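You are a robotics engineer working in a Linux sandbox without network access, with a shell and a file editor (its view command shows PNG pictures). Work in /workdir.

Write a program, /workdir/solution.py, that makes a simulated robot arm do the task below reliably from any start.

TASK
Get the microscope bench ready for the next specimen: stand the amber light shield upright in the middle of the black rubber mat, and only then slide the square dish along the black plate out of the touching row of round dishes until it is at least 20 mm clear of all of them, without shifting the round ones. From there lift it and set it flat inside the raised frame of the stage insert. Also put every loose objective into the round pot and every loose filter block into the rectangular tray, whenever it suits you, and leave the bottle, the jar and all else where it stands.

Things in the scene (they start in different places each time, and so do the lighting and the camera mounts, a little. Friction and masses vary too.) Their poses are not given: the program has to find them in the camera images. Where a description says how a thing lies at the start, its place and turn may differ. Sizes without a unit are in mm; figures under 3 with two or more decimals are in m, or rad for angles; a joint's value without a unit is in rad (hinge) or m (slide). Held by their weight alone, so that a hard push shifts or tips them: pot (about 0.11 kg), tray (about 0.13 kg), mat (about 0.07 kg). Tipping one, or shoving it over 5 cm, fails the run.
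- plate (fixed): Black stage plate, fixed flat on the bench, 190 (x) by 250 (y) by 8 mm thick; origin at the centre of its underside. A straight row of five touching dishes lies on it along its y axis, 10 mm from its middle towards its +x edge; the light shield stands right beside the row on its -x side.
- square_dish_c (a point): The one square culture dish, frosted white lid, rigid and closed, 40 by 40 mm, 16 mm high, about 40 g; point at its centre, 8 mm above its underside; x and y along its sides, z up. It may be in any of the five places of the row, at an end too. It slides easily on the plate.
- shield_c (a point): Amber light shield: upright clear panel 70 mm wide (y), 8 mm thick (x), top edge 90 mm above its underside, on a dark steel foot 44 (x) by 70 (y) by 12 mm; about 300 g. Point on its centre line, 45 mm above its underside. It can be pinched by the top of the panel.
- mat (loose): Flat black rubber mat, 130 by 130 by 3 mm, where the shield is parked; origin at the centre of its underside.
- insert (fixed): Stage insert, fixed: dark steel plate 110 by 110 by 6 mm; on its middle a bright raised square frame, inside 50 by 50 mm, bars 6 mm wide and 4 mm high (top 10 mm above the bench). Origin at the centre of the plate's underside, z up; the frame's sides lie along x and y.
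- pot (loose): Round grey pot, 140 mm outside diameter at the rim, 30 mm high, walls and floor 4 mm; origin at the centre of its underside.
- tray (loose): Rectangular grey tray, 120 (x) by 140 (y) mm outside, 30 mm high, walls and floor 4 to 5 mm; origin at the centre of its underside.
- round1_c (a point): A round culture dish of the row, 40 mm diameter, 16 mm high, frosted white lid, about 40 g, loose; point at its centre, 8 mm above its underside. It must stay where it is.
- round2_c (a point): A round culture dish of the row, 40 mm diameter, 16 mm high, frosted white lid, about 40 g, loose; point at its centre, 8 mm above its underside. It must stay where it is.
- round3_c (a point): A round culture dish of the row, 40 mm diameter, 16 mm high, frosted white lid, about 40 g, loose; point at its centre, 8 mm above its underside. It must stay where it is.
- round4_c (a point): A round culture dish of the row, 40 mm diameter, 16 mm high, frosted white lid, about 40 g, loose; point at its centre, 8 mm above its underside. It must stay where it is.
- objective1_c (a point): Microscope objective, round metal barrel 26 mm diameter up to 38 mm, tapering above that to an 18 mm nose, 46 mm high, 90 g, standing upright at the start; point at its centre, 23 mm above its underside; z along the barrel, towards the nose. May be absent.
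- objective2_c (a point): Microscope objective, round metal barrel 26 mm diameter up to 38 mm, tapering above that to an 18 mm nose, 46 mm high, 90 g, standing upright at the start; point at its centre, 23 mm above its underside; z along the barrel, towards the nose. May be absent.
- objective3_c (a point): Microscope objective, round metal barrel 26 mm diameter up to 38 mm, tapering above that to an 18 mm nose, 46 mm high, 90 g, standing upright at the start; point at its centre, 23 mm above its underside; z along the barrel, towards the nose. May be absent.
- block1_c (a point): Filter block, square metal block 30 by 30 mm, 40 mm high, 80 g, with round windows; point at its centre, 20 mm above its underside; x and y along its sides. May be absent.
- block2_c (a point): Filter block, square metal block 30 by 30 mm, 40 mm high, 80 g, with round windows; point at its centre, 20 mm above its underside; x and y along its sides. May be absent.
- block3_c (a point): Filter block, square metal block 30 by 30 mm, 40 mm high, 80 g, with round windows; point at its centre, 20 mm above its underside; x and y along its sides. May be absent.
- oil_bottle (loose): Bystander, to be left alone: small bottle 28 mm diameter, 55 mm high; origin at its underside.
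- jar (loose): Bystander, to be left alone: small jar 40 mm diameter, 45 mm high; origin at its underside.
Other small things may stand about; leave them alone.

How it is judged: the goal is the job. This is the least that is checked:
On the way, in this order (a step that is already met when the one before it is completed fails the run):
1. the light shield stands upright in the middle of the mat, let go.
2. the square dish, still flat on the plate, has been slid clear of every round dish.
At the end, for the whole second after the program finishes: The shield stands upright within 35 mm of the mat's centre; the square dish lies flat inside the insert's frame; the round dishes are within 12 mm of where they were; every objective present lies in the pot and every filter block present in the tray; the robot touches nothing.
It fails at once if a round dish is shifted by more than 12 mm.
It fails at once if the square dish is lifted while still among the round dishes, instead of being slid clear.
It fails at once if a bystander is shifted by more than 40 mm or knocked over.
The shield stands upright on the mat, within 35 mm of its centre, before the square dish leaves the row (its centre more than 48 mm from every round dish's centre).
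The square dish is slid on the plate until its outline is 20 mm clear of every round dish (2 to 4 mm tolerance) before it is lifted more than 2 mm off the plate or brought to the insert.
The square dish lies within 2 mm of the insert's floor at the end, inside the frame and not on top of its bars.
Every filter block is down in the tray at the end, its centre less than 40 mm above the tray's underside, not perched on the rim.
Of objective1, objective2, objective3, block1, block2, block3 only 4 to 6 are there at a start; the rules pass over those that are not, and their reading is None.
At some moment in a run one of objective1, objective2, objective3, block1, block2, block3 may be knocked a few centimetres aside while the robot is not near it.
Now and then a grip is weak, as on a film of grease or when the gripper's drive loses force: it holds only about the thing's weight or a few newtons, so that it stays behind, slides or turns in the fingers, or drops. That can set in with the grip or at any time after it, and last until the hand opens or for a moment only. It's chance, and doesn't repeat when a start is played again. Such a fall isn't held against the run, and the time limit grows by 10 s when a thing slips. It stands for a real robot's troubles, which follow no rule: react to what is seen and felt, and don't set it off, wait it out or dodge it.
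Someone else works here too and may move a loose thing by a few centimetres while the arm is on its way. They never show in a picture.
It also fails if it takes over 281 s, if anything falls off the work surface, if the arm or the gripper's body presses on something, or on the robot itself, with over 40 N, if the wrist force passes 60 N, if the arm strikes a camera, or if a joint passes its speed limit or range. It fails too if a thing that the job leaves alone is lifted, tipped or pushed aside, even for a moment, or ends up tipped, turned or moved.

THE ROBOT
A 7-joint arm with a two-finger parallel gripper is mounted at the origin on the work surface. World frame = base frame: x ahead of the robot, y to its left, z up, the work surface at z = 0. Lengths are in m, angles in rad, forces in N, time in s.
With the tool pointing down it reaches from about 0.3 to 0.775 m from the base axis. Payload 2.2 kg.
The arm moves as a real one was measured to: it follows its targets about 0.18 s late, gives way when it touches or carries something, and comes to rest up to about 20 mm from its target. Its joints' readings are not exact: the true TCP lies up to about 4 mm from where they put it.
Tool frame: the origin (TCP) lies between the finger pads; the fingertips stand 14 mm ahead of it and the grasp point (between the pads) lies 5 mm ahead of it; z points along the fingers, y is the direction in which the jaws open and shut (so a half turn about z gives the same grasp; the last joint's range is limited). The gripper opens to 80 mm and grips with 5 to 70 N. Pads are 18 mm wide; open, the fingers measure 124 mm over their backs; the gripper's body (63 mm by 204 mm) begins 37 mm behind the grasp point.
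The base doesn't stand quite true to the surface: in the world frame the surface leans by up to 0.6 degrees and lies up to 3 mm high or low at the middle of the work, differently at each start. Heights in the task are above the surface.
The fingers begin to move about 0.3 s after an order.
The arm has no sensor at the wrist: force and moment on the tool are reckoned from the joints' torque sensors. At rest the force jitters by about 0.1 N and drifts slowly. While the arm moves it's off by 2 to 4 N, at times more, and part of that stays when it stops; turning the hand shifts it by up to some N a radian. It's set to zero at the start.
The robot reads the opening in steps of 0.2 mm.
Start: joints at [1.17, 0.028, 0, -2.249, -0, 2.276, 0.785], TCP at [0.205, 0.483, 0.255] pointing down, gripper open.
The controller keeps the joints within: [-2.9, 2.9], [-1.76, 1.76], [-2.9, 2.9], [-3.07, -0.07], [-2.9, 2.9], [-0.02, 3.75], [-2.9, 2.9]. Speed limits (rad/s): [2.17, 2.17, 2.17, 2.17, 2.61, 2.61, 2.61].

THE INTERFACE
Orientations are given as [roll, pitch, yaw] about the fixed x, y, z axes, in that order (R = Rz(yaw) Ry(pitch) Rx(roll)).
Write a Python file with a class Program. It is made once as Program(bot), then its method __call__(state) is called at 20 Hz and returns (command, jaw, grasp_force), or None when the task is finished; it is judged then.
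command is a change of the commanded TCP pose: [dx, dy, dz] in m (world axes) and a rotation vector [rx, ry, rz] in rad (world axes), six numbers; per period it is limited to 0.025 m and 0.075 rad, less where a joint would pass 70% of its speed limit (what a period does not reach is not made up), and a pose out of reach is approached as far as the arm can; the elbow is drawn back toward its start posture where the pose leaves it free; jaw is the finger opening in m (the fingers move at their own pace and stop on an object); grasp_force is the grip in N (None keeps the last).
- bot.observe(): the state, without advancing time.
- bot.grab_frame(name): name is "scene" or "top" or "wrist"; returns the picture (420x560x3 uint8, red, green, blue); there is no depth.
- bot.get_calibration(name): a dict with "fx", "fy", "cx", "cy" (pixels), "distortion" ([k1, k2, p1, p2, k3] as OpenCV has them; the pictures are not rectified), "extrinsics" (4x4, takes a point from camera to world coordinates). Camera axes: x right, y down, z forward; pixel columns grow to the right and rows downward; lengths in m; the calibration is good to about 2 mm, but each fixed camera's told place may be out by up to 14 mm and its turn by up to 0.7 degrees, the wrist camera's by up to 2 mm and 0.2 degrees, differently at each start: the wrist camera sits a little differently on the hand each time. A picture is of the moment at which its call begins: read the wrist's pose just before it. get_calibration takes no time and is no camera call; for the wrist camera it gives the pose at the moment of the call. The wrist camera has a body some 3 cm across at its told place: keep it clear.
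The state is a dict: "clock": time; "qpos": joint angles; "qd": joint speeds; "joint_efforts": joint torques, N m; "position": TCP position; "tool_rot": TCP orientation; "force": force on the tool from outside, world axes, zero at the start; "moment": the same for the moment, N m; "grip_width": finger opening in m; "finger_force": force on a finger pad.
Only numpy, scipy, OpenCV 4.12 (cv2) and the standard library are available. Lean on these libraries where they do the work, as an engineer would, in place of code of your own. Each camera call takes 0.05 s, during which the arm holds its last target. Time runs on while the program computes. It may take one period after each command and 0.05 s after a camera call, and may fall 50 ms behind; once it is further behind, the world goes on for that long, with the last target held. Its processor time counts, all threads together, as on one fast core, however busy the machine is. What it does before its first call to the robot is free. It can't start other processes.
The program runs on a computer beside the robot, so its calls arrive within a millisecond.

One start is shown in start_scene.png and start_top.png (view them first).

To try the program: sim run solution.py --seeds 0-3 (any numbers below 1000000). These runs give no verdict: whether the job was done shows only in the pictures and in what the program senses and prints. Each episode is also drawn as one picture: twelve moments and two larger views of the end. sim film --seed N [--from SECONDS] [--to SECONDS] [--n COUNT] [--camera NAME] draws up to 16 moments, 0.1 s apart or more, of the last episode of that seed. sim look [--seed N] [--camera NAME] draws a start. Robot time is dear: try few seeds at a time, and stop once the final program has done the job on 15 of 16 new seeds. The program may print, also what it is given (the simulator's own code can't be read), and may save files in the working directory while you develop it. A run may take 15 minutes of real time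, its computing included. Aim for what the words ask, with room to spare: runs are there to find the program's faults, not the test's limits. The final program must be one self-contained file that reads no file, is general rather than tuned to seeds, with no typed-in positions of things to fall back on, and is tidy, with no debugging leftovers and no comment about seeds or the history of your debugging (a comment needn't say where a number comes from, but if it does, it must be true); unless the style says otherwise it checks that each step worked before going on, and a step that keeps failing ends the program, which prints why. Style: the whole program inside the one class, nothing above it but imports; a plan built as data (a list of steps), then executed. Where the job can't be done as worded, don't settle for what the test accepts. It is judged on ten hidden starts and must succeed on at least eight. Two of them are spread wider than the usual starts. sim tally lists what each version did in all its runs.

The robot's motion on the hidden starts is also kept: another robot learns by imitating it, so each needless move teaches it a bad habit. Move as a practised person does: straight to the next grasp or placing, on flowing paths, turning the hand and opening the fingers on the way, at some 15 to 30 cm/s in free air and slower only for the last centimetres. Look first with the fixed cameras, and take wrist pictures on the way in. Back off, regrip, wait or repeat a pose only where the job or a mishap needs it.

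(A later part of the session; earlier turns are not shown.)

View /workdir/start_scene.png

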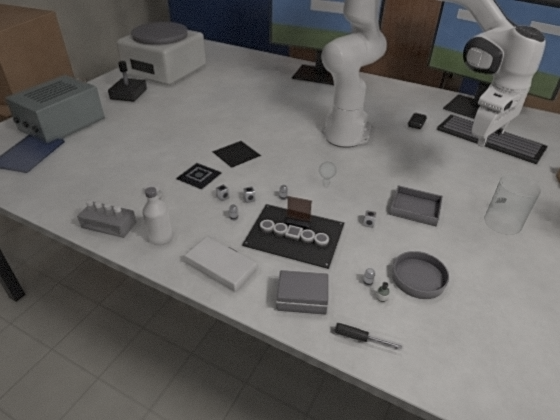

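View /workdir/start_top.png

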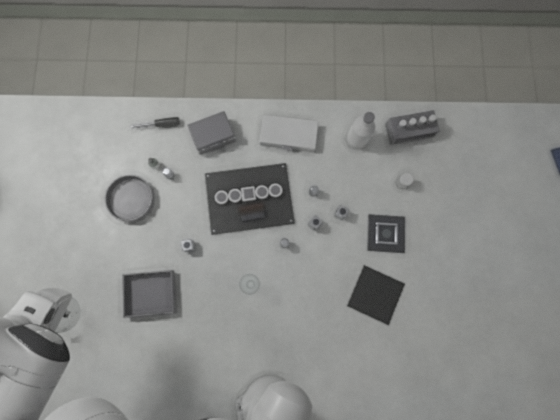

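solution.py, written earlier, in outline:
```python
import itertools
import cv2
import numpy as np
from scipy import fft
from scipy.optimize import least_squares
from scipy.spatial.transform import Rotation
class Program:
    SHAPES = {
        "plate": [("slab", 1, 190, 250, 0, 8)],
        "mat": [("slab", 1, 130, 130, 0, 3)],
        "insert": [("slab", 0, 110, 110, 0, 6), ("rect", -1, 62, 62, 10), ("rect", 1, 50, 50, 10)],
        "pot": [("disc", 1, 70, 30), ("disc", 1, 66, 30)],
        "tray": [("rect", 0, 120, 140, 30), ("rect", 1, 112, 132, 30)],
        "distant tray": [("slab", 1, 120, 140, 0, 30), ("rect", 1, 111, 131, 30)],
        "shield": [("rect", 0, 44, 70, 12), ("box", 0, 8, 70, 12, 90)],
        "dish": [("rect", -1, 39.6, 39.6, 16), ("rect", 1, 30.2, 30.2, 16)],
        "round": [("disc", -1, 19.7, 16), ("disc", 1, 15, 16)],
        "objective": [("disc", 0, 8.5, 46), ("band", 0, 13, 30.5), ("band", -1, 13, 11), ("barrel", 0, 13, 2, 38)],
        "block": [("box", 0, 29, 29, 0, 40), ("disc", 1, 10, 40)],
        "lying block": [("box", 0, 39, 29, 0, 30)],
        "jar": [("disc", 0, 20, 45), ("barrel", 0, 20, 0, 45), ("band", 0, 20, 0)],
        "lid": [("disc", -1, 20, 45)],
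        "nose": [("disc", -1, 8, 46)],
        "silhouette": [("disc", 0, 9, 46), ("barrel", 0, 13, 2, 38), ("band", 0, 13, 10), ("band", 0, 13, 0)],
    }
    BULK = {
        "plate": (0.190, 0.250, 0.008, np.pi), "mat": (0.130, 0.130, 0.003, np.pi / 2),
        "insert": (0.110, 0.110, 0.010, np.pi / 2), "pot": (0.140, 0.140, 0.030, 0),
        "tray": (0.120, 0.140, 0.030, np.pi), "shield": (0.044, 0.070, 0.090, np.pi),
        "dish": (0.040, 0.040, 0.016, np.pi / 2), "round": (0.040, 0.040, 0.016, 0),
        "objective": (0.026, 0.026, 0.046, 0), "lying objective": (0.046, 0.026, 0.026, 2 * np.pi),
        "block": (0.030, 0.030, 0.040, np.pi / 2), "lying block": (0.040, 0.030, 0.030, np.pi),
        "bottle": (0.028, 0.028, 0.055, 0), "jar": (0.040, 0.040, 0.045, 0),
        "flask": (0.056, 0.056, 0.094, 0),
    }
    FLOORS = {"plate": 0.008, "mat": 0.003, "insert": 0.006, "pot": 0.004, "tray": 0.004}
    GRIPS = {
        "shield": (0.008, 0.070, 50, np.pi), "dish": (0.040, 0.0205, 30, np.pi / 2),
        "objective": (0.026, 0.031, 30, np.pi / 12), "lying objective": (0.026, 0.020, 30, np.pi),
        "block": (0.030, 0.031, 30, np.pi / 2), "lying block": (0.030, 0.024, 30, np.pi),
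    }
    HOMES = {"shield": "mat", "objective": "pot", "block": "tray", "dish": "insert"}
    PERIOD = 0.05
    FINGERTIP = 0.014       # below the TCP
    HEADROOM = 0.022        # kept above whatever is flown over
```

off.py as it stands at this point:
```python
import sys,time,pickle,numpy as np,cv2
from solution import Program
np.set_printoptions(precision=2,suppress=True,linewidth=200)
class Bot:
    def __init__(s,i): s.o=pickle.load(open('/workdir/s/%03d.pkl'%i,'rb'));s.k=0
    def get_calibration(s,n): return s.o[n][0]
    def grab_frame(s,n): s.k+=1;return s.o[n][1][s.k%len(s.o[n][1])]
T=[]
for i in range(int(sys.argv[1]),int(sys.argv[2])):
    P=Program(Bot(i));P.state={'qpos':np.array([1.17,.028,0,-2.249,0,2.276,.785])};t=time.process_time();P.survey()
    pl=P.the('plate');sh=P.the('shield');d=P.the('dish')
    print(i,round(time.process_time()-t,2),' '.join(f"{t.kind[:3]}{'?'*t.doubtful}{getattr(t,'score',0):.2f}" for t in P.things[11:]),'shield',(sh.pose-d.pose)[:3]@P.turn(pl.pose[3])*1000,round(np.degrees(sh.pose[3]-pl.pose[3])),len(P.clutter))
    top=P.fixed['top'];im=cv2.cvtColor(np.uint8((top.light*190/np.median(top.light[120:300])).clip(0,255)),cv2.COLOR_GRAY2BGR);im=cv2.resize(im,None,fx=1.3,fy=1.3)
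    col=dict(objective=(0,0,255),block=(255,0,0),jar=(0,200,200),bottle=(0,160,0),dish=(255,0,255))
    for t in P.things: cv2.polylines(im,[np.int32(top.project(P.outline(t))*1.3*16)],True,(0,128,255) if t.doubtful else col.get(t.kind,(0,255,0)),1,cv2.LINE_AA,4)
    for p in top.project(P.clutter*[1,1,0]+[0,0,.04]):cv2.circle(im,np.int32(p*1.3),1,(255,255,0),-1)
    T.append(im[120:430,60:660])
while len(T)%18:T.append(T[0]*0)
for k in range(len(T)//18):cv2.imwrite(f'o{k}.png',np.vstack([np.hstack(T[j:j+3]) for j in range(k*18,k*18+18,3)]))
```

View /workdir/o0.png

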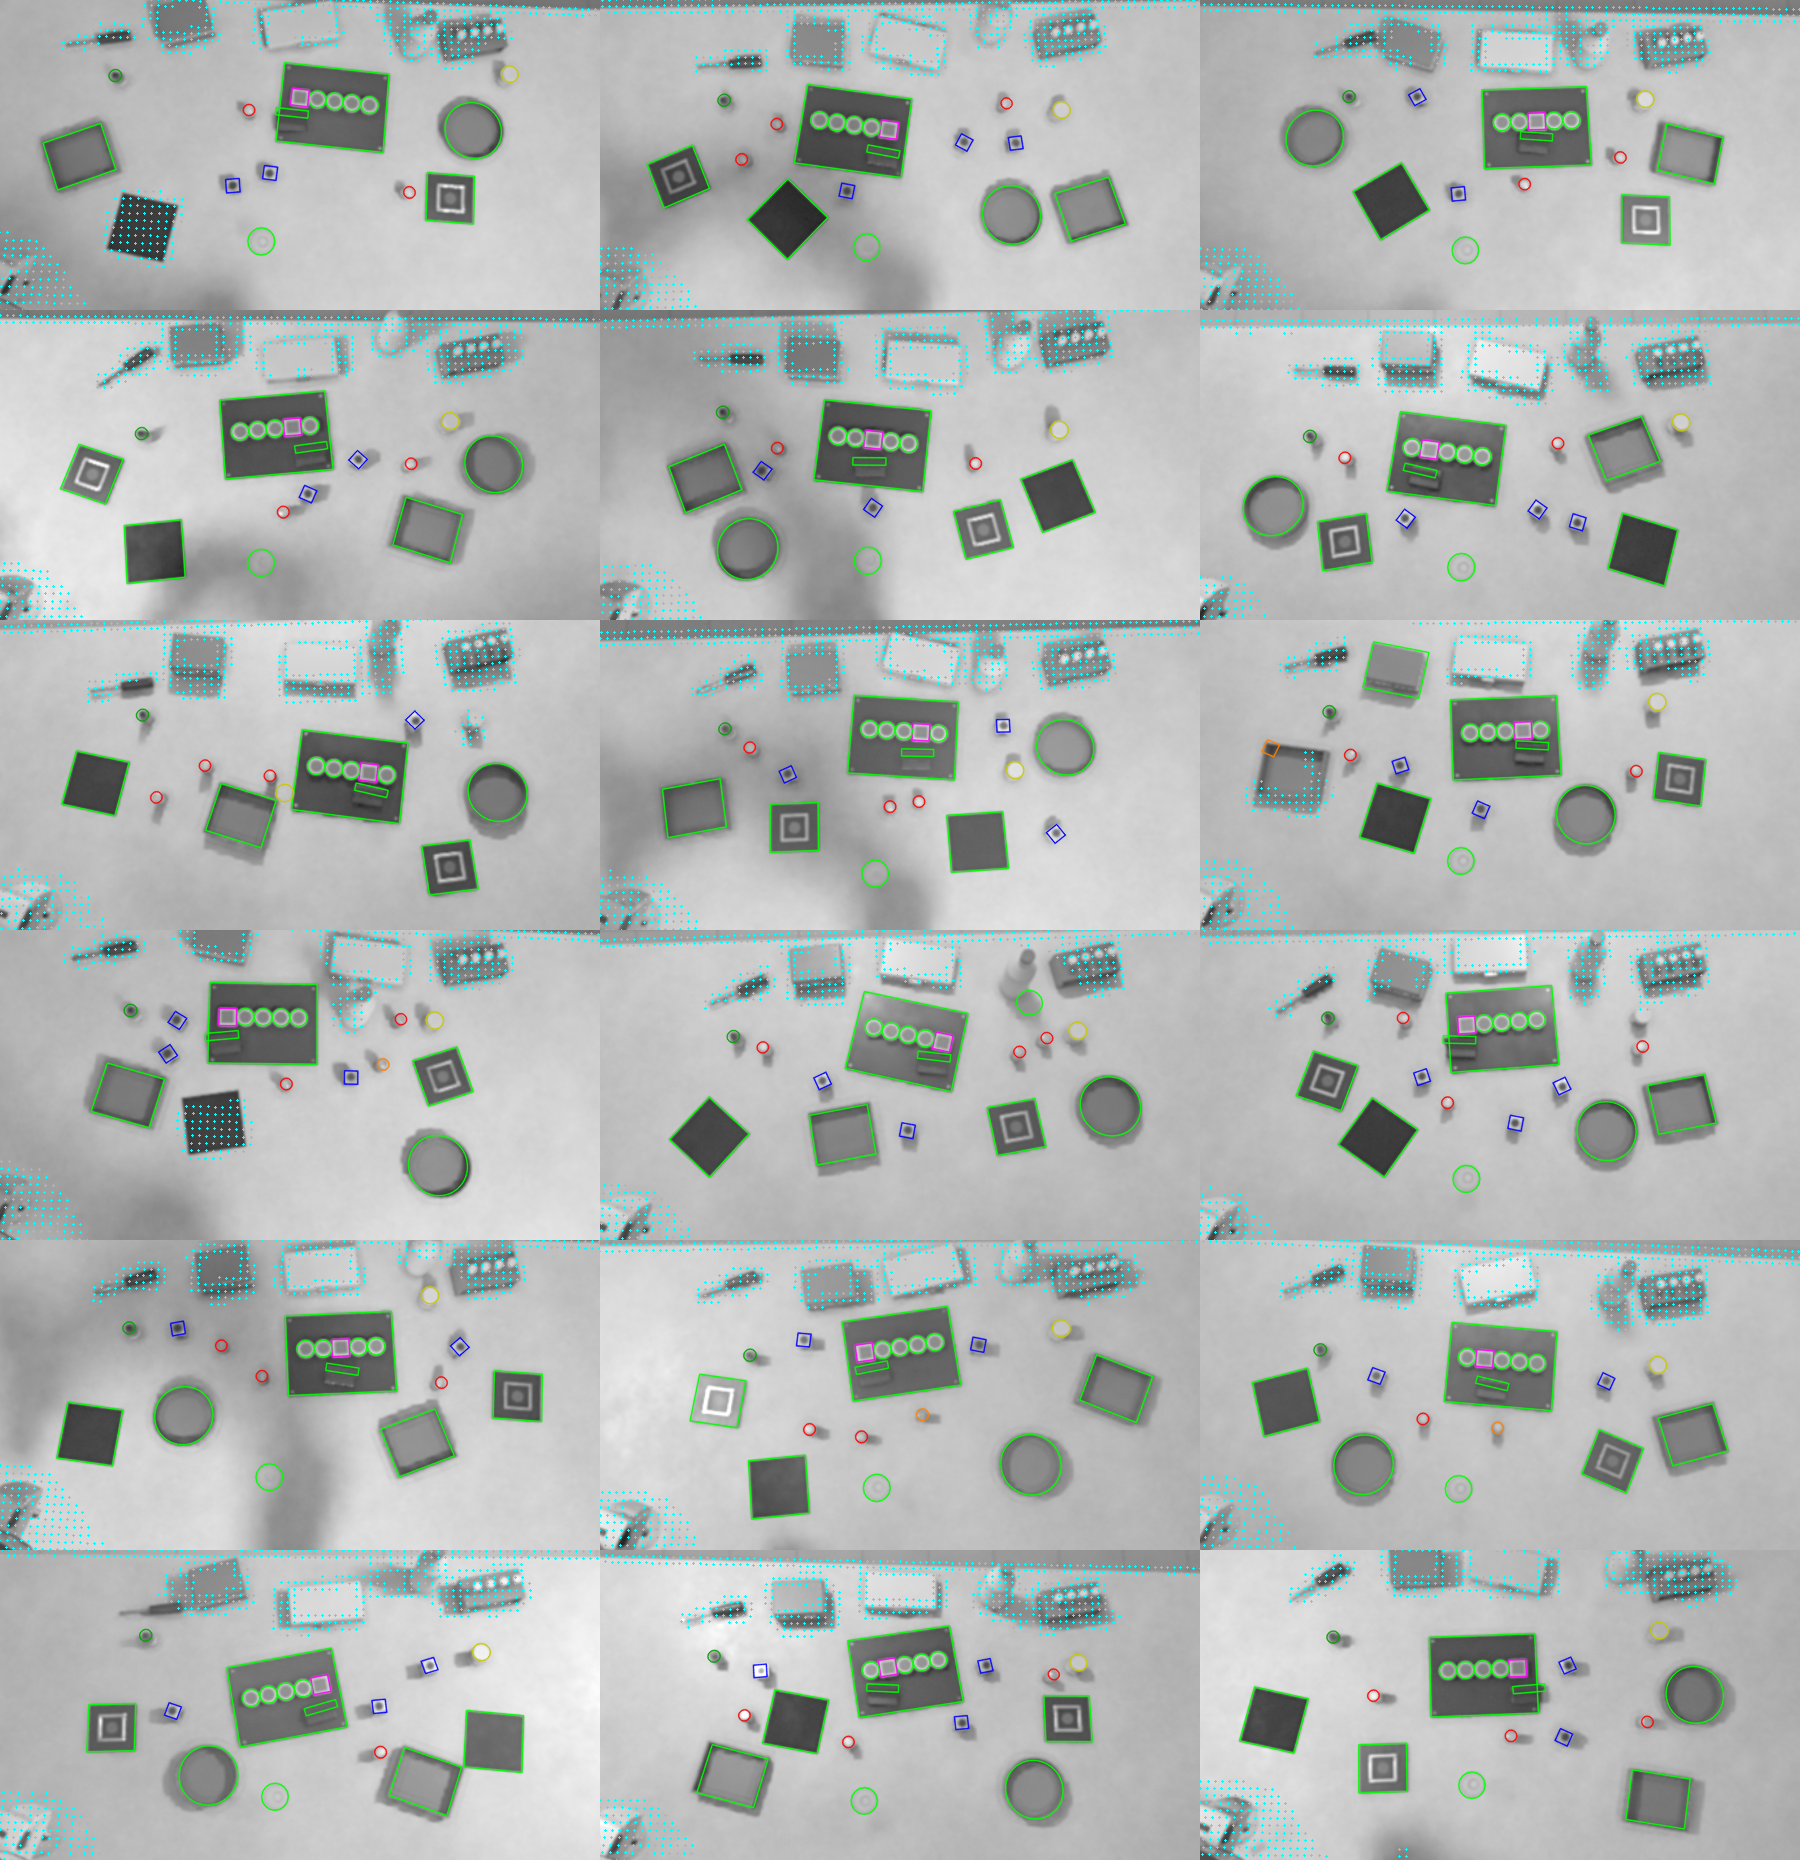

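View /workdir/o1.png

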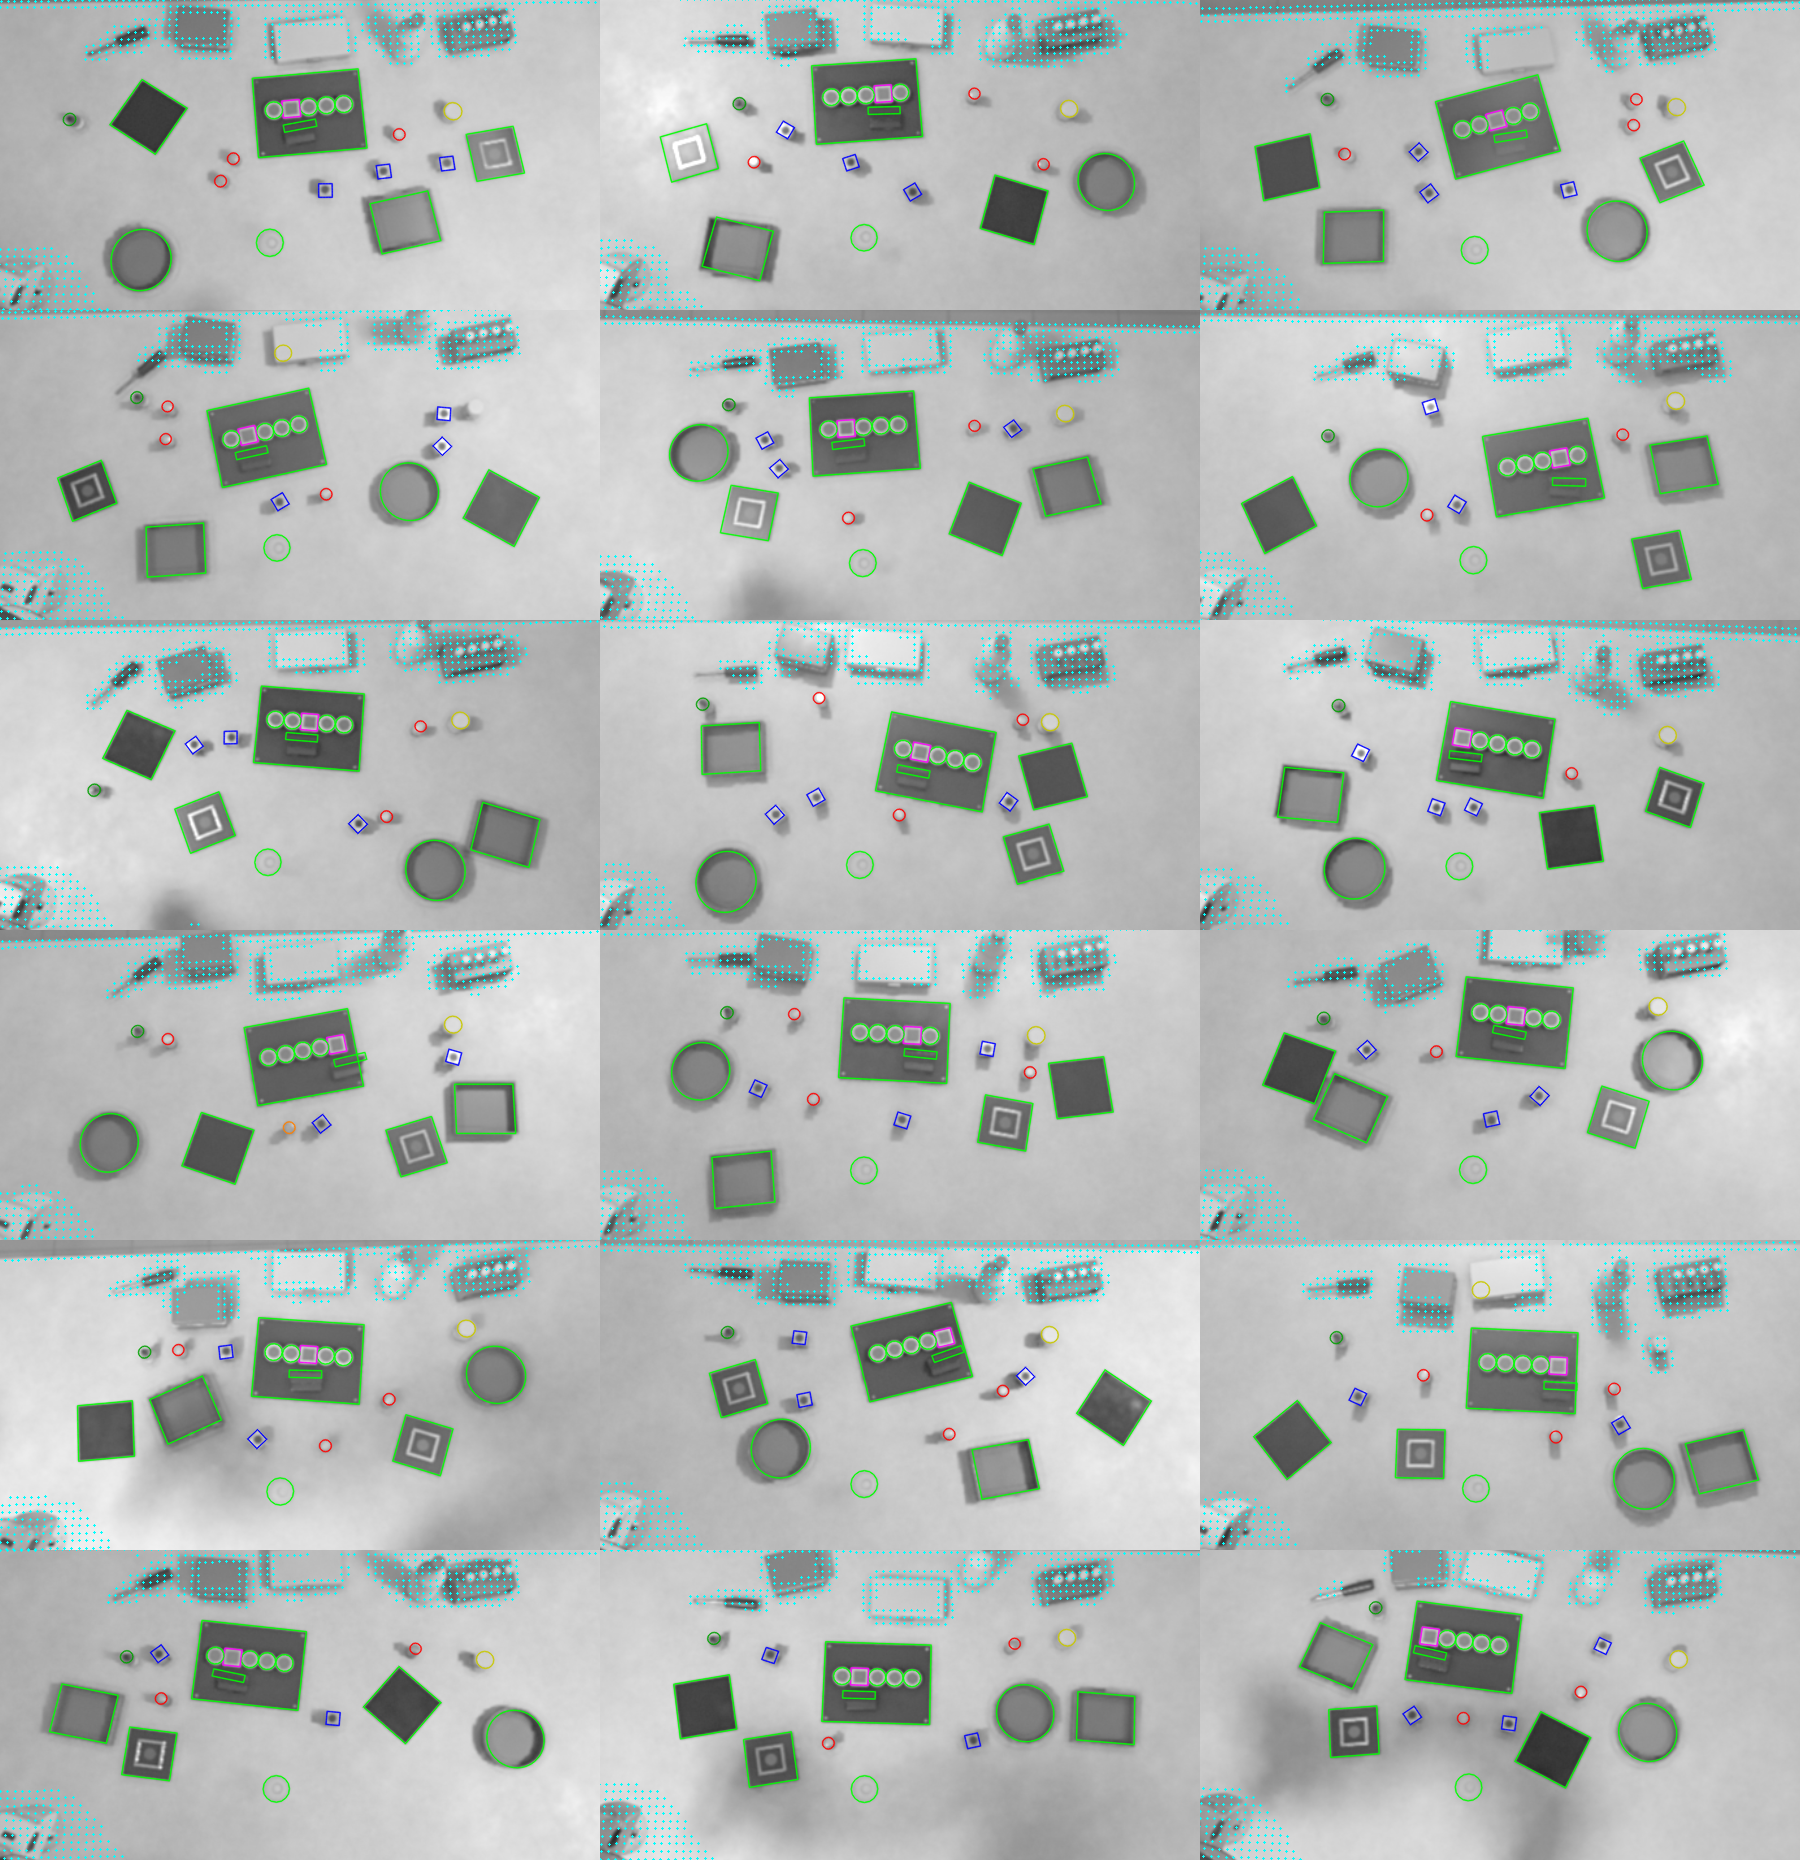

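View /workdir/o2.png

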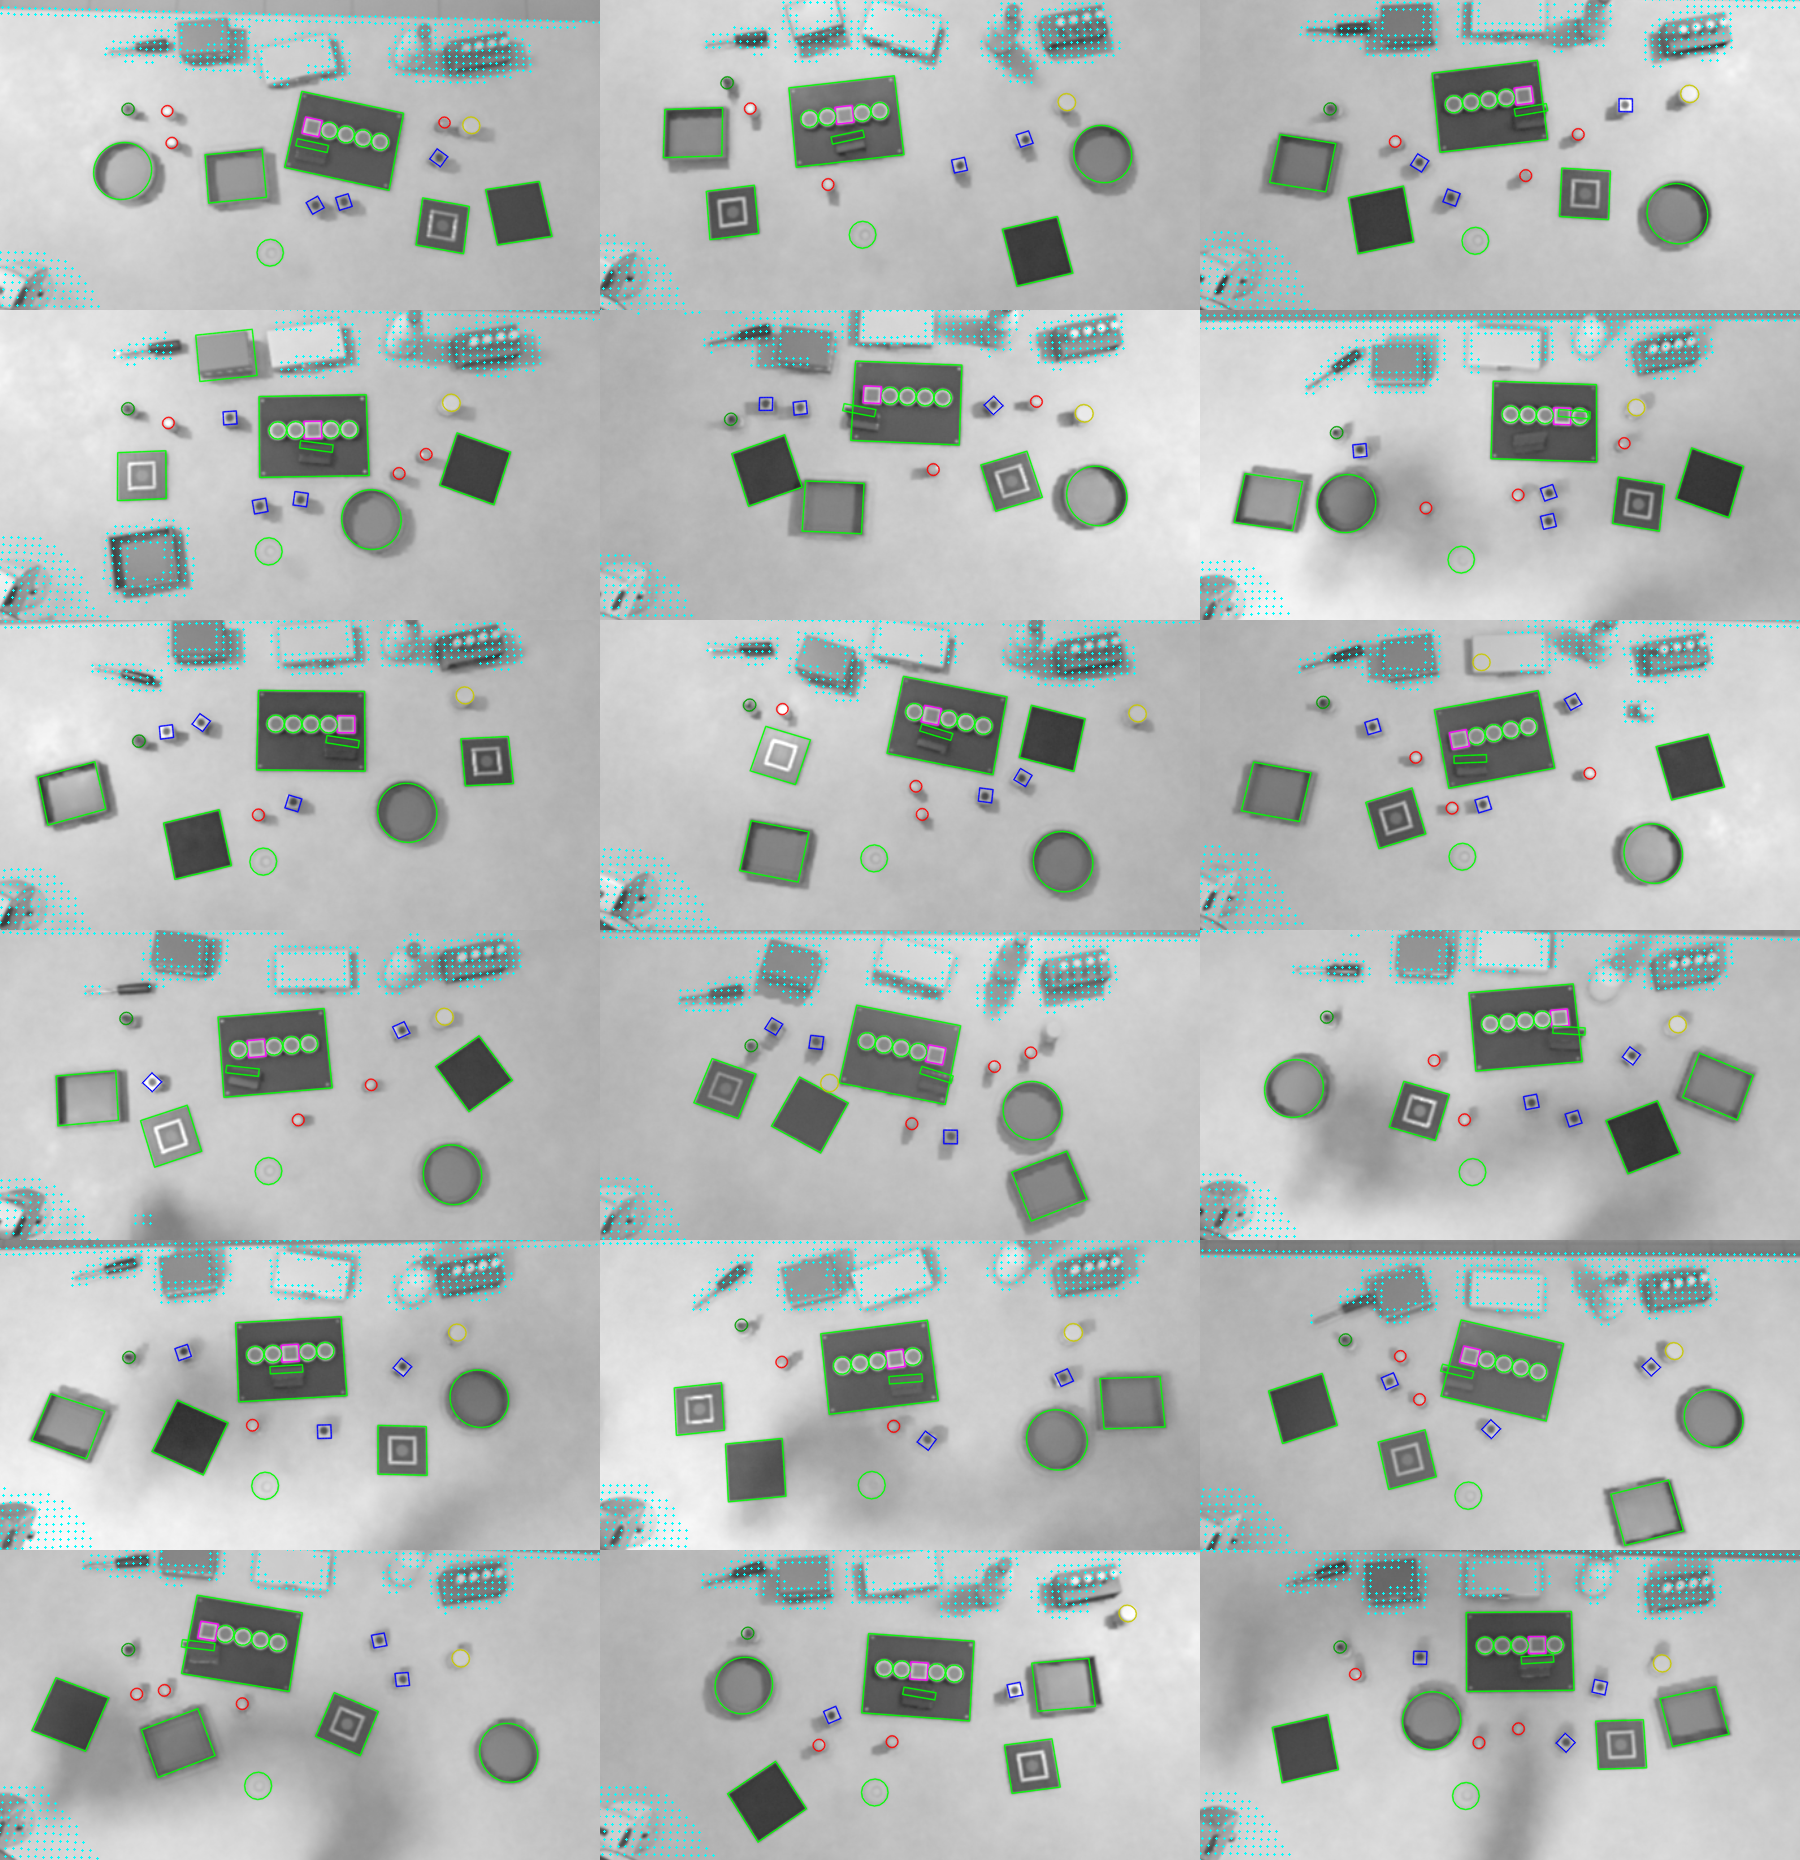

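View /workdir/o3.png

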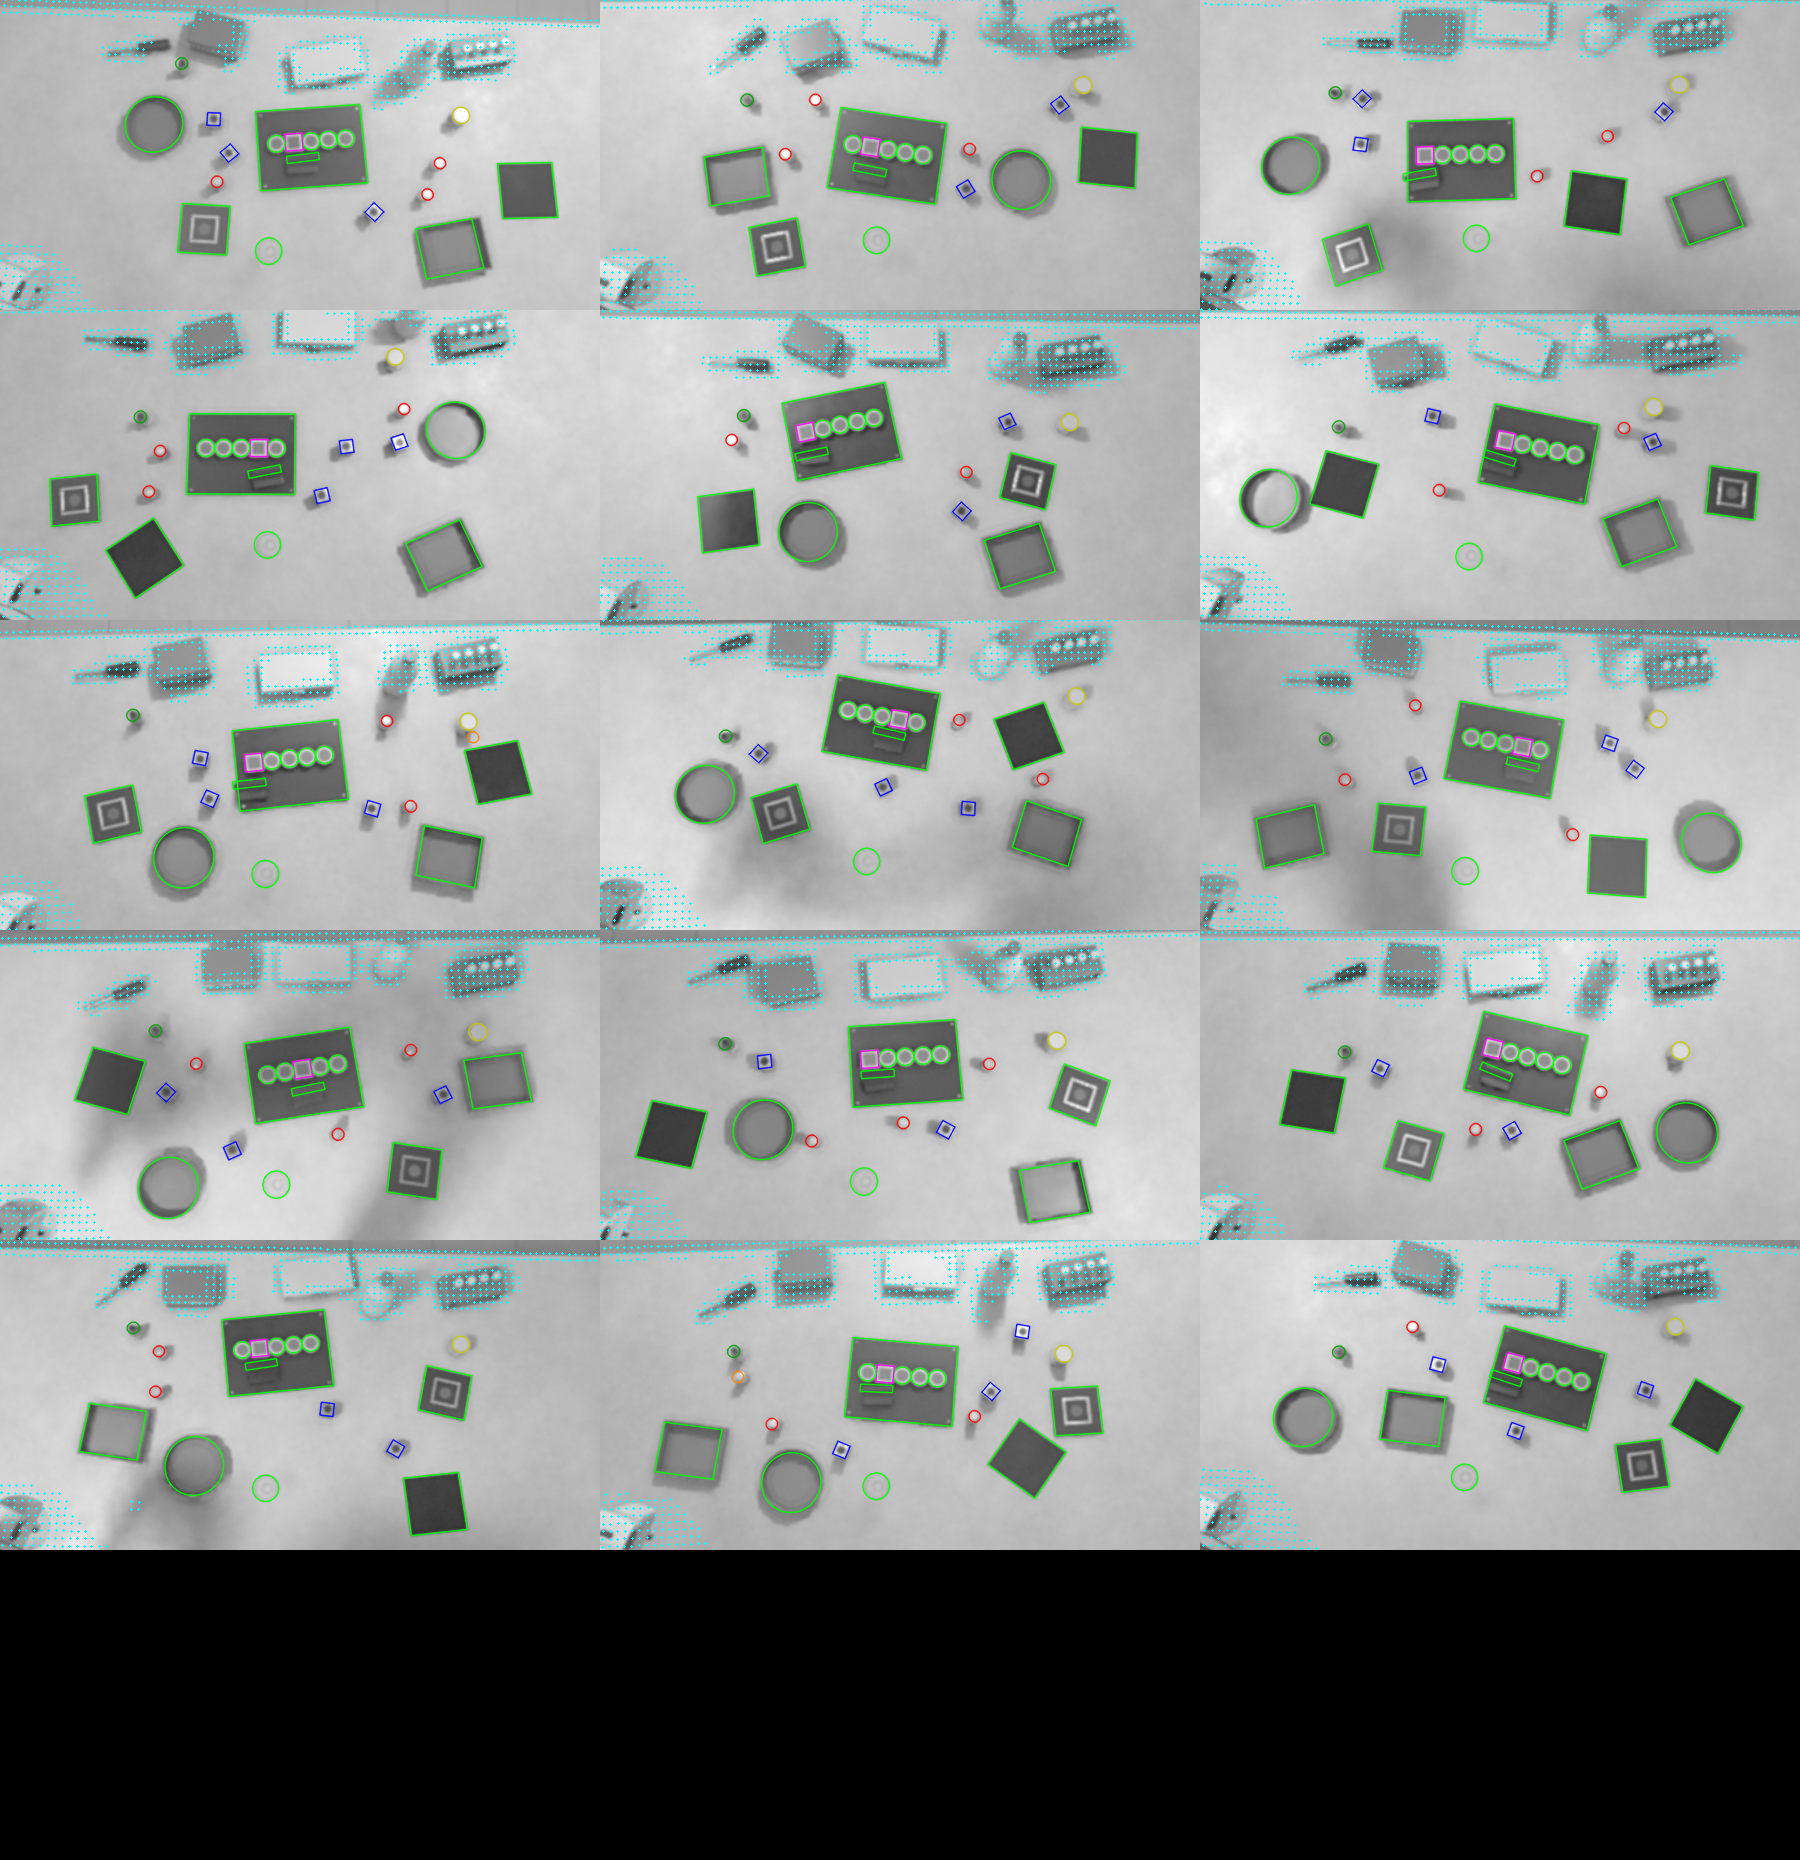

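```bash
cd /workdir && cat > lab.py <<'E'
import sys,pickle,numpy as np,cv2
from solution import Program
exec(open('off.py').read().split('T=[]')[0].split('import Program')[1])
def sv(i):
    P=Program(Bot(i));P.state={'qpos':np.array([1.17,.028,0,-2.249,0,2.276,.785])};P.survey();return P
def back(v,px,z):
    from scipy.optimize import least_squares
    return np.r_[least_squares(lambda p:v.project(np.r_[p,z])-px,[.5,0]).x,0]
def fromsheet(P,x,y,z): return back(P.fixed['top'],np.array([(x%600+60)/1.3,(y%310+120)/1.3]),z)
MISS={46:(472,722),51:(1641,1017),61:(476,408),72:(1658,1352),84:(1638,710),86:(1049,1036),27:(482,1050),14:(1657,1330)}
E
cat > z.py <<'E'
from lab import *
T=[]
for i,xy in list(MISS.items())+[(41,(1061,110)),(81,(1545,430))]:
    P=sv(i);p=fromsheet(P,*xy,.045);r=[]
    for n,v in P.fixed.items():
        im=np.mean(P.bot.o[n][1],0).astype(np.float32)[...,::-1].copy();c=v.project(p+[0,0,.025]);s=40 if i!=81 else 100
        cr=cv2.getRectSubPix(im,(s,s),tuple(map(float,c)));m=np.median(cr)
        cr=cv2.resize(np.uint8(((cr-m)*(3 if i!=81 else 1.5)+140).clip(0,255)),(360,360),interpolation=cv2.INTER_CUBIC)
        r.append(cr)
    T.append(np.vstack(r))
    g=np.c_[P.grid(.008,.002),np.zeros(len(P.grid(.008,.002)))]+p;c=P.cues(*P.fixed.values(),g);print(i,p*1e3,c.max(0))
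cv2.imwrite('m.png',np.vstack([np.hstack(T[:5]),np.hstack(T[5:])]))
E
OMP_NUM_THREADS=1 python3 z.py
```

View /workdir/m.png

```text
46 [ 615.75 -389.04    0.  ] [ 0.01 -0.14  0.73 -0.16]
51 [ 657.57 -334.18    0.  ] [ 0.02 -0.02  0.52  0.32]
61 [ 626.08 -401.76    0.  ] [ 0.02 -0.01  1.36  0.45]
72 [ 610.78 -335.68    0.  ] [ 0.02  0.09  0.27 -0.98]
84 [ 654.02 -348.91    0.  ] [ 0.03  0.12  0.11 -1.07]
86 [ 635.64 -351.24    0.  ] [ 0.   -0.08  0.49 -1.04]
27 [ 586.3  -424.65    0.  ] [-0.02 -0.04  0.83  0.1 ]
14 [ 649.68 -358.56    0.  ] [ 0.01 -0.01  0.99  0.39]
41 [ 601.3  -392.46    0.  ] [ 0.01 -0.    1.5   0.99]
81 [ 599.11 -136.46    0.  ] [-0.01 -0.06  0.48 -0.97]
```

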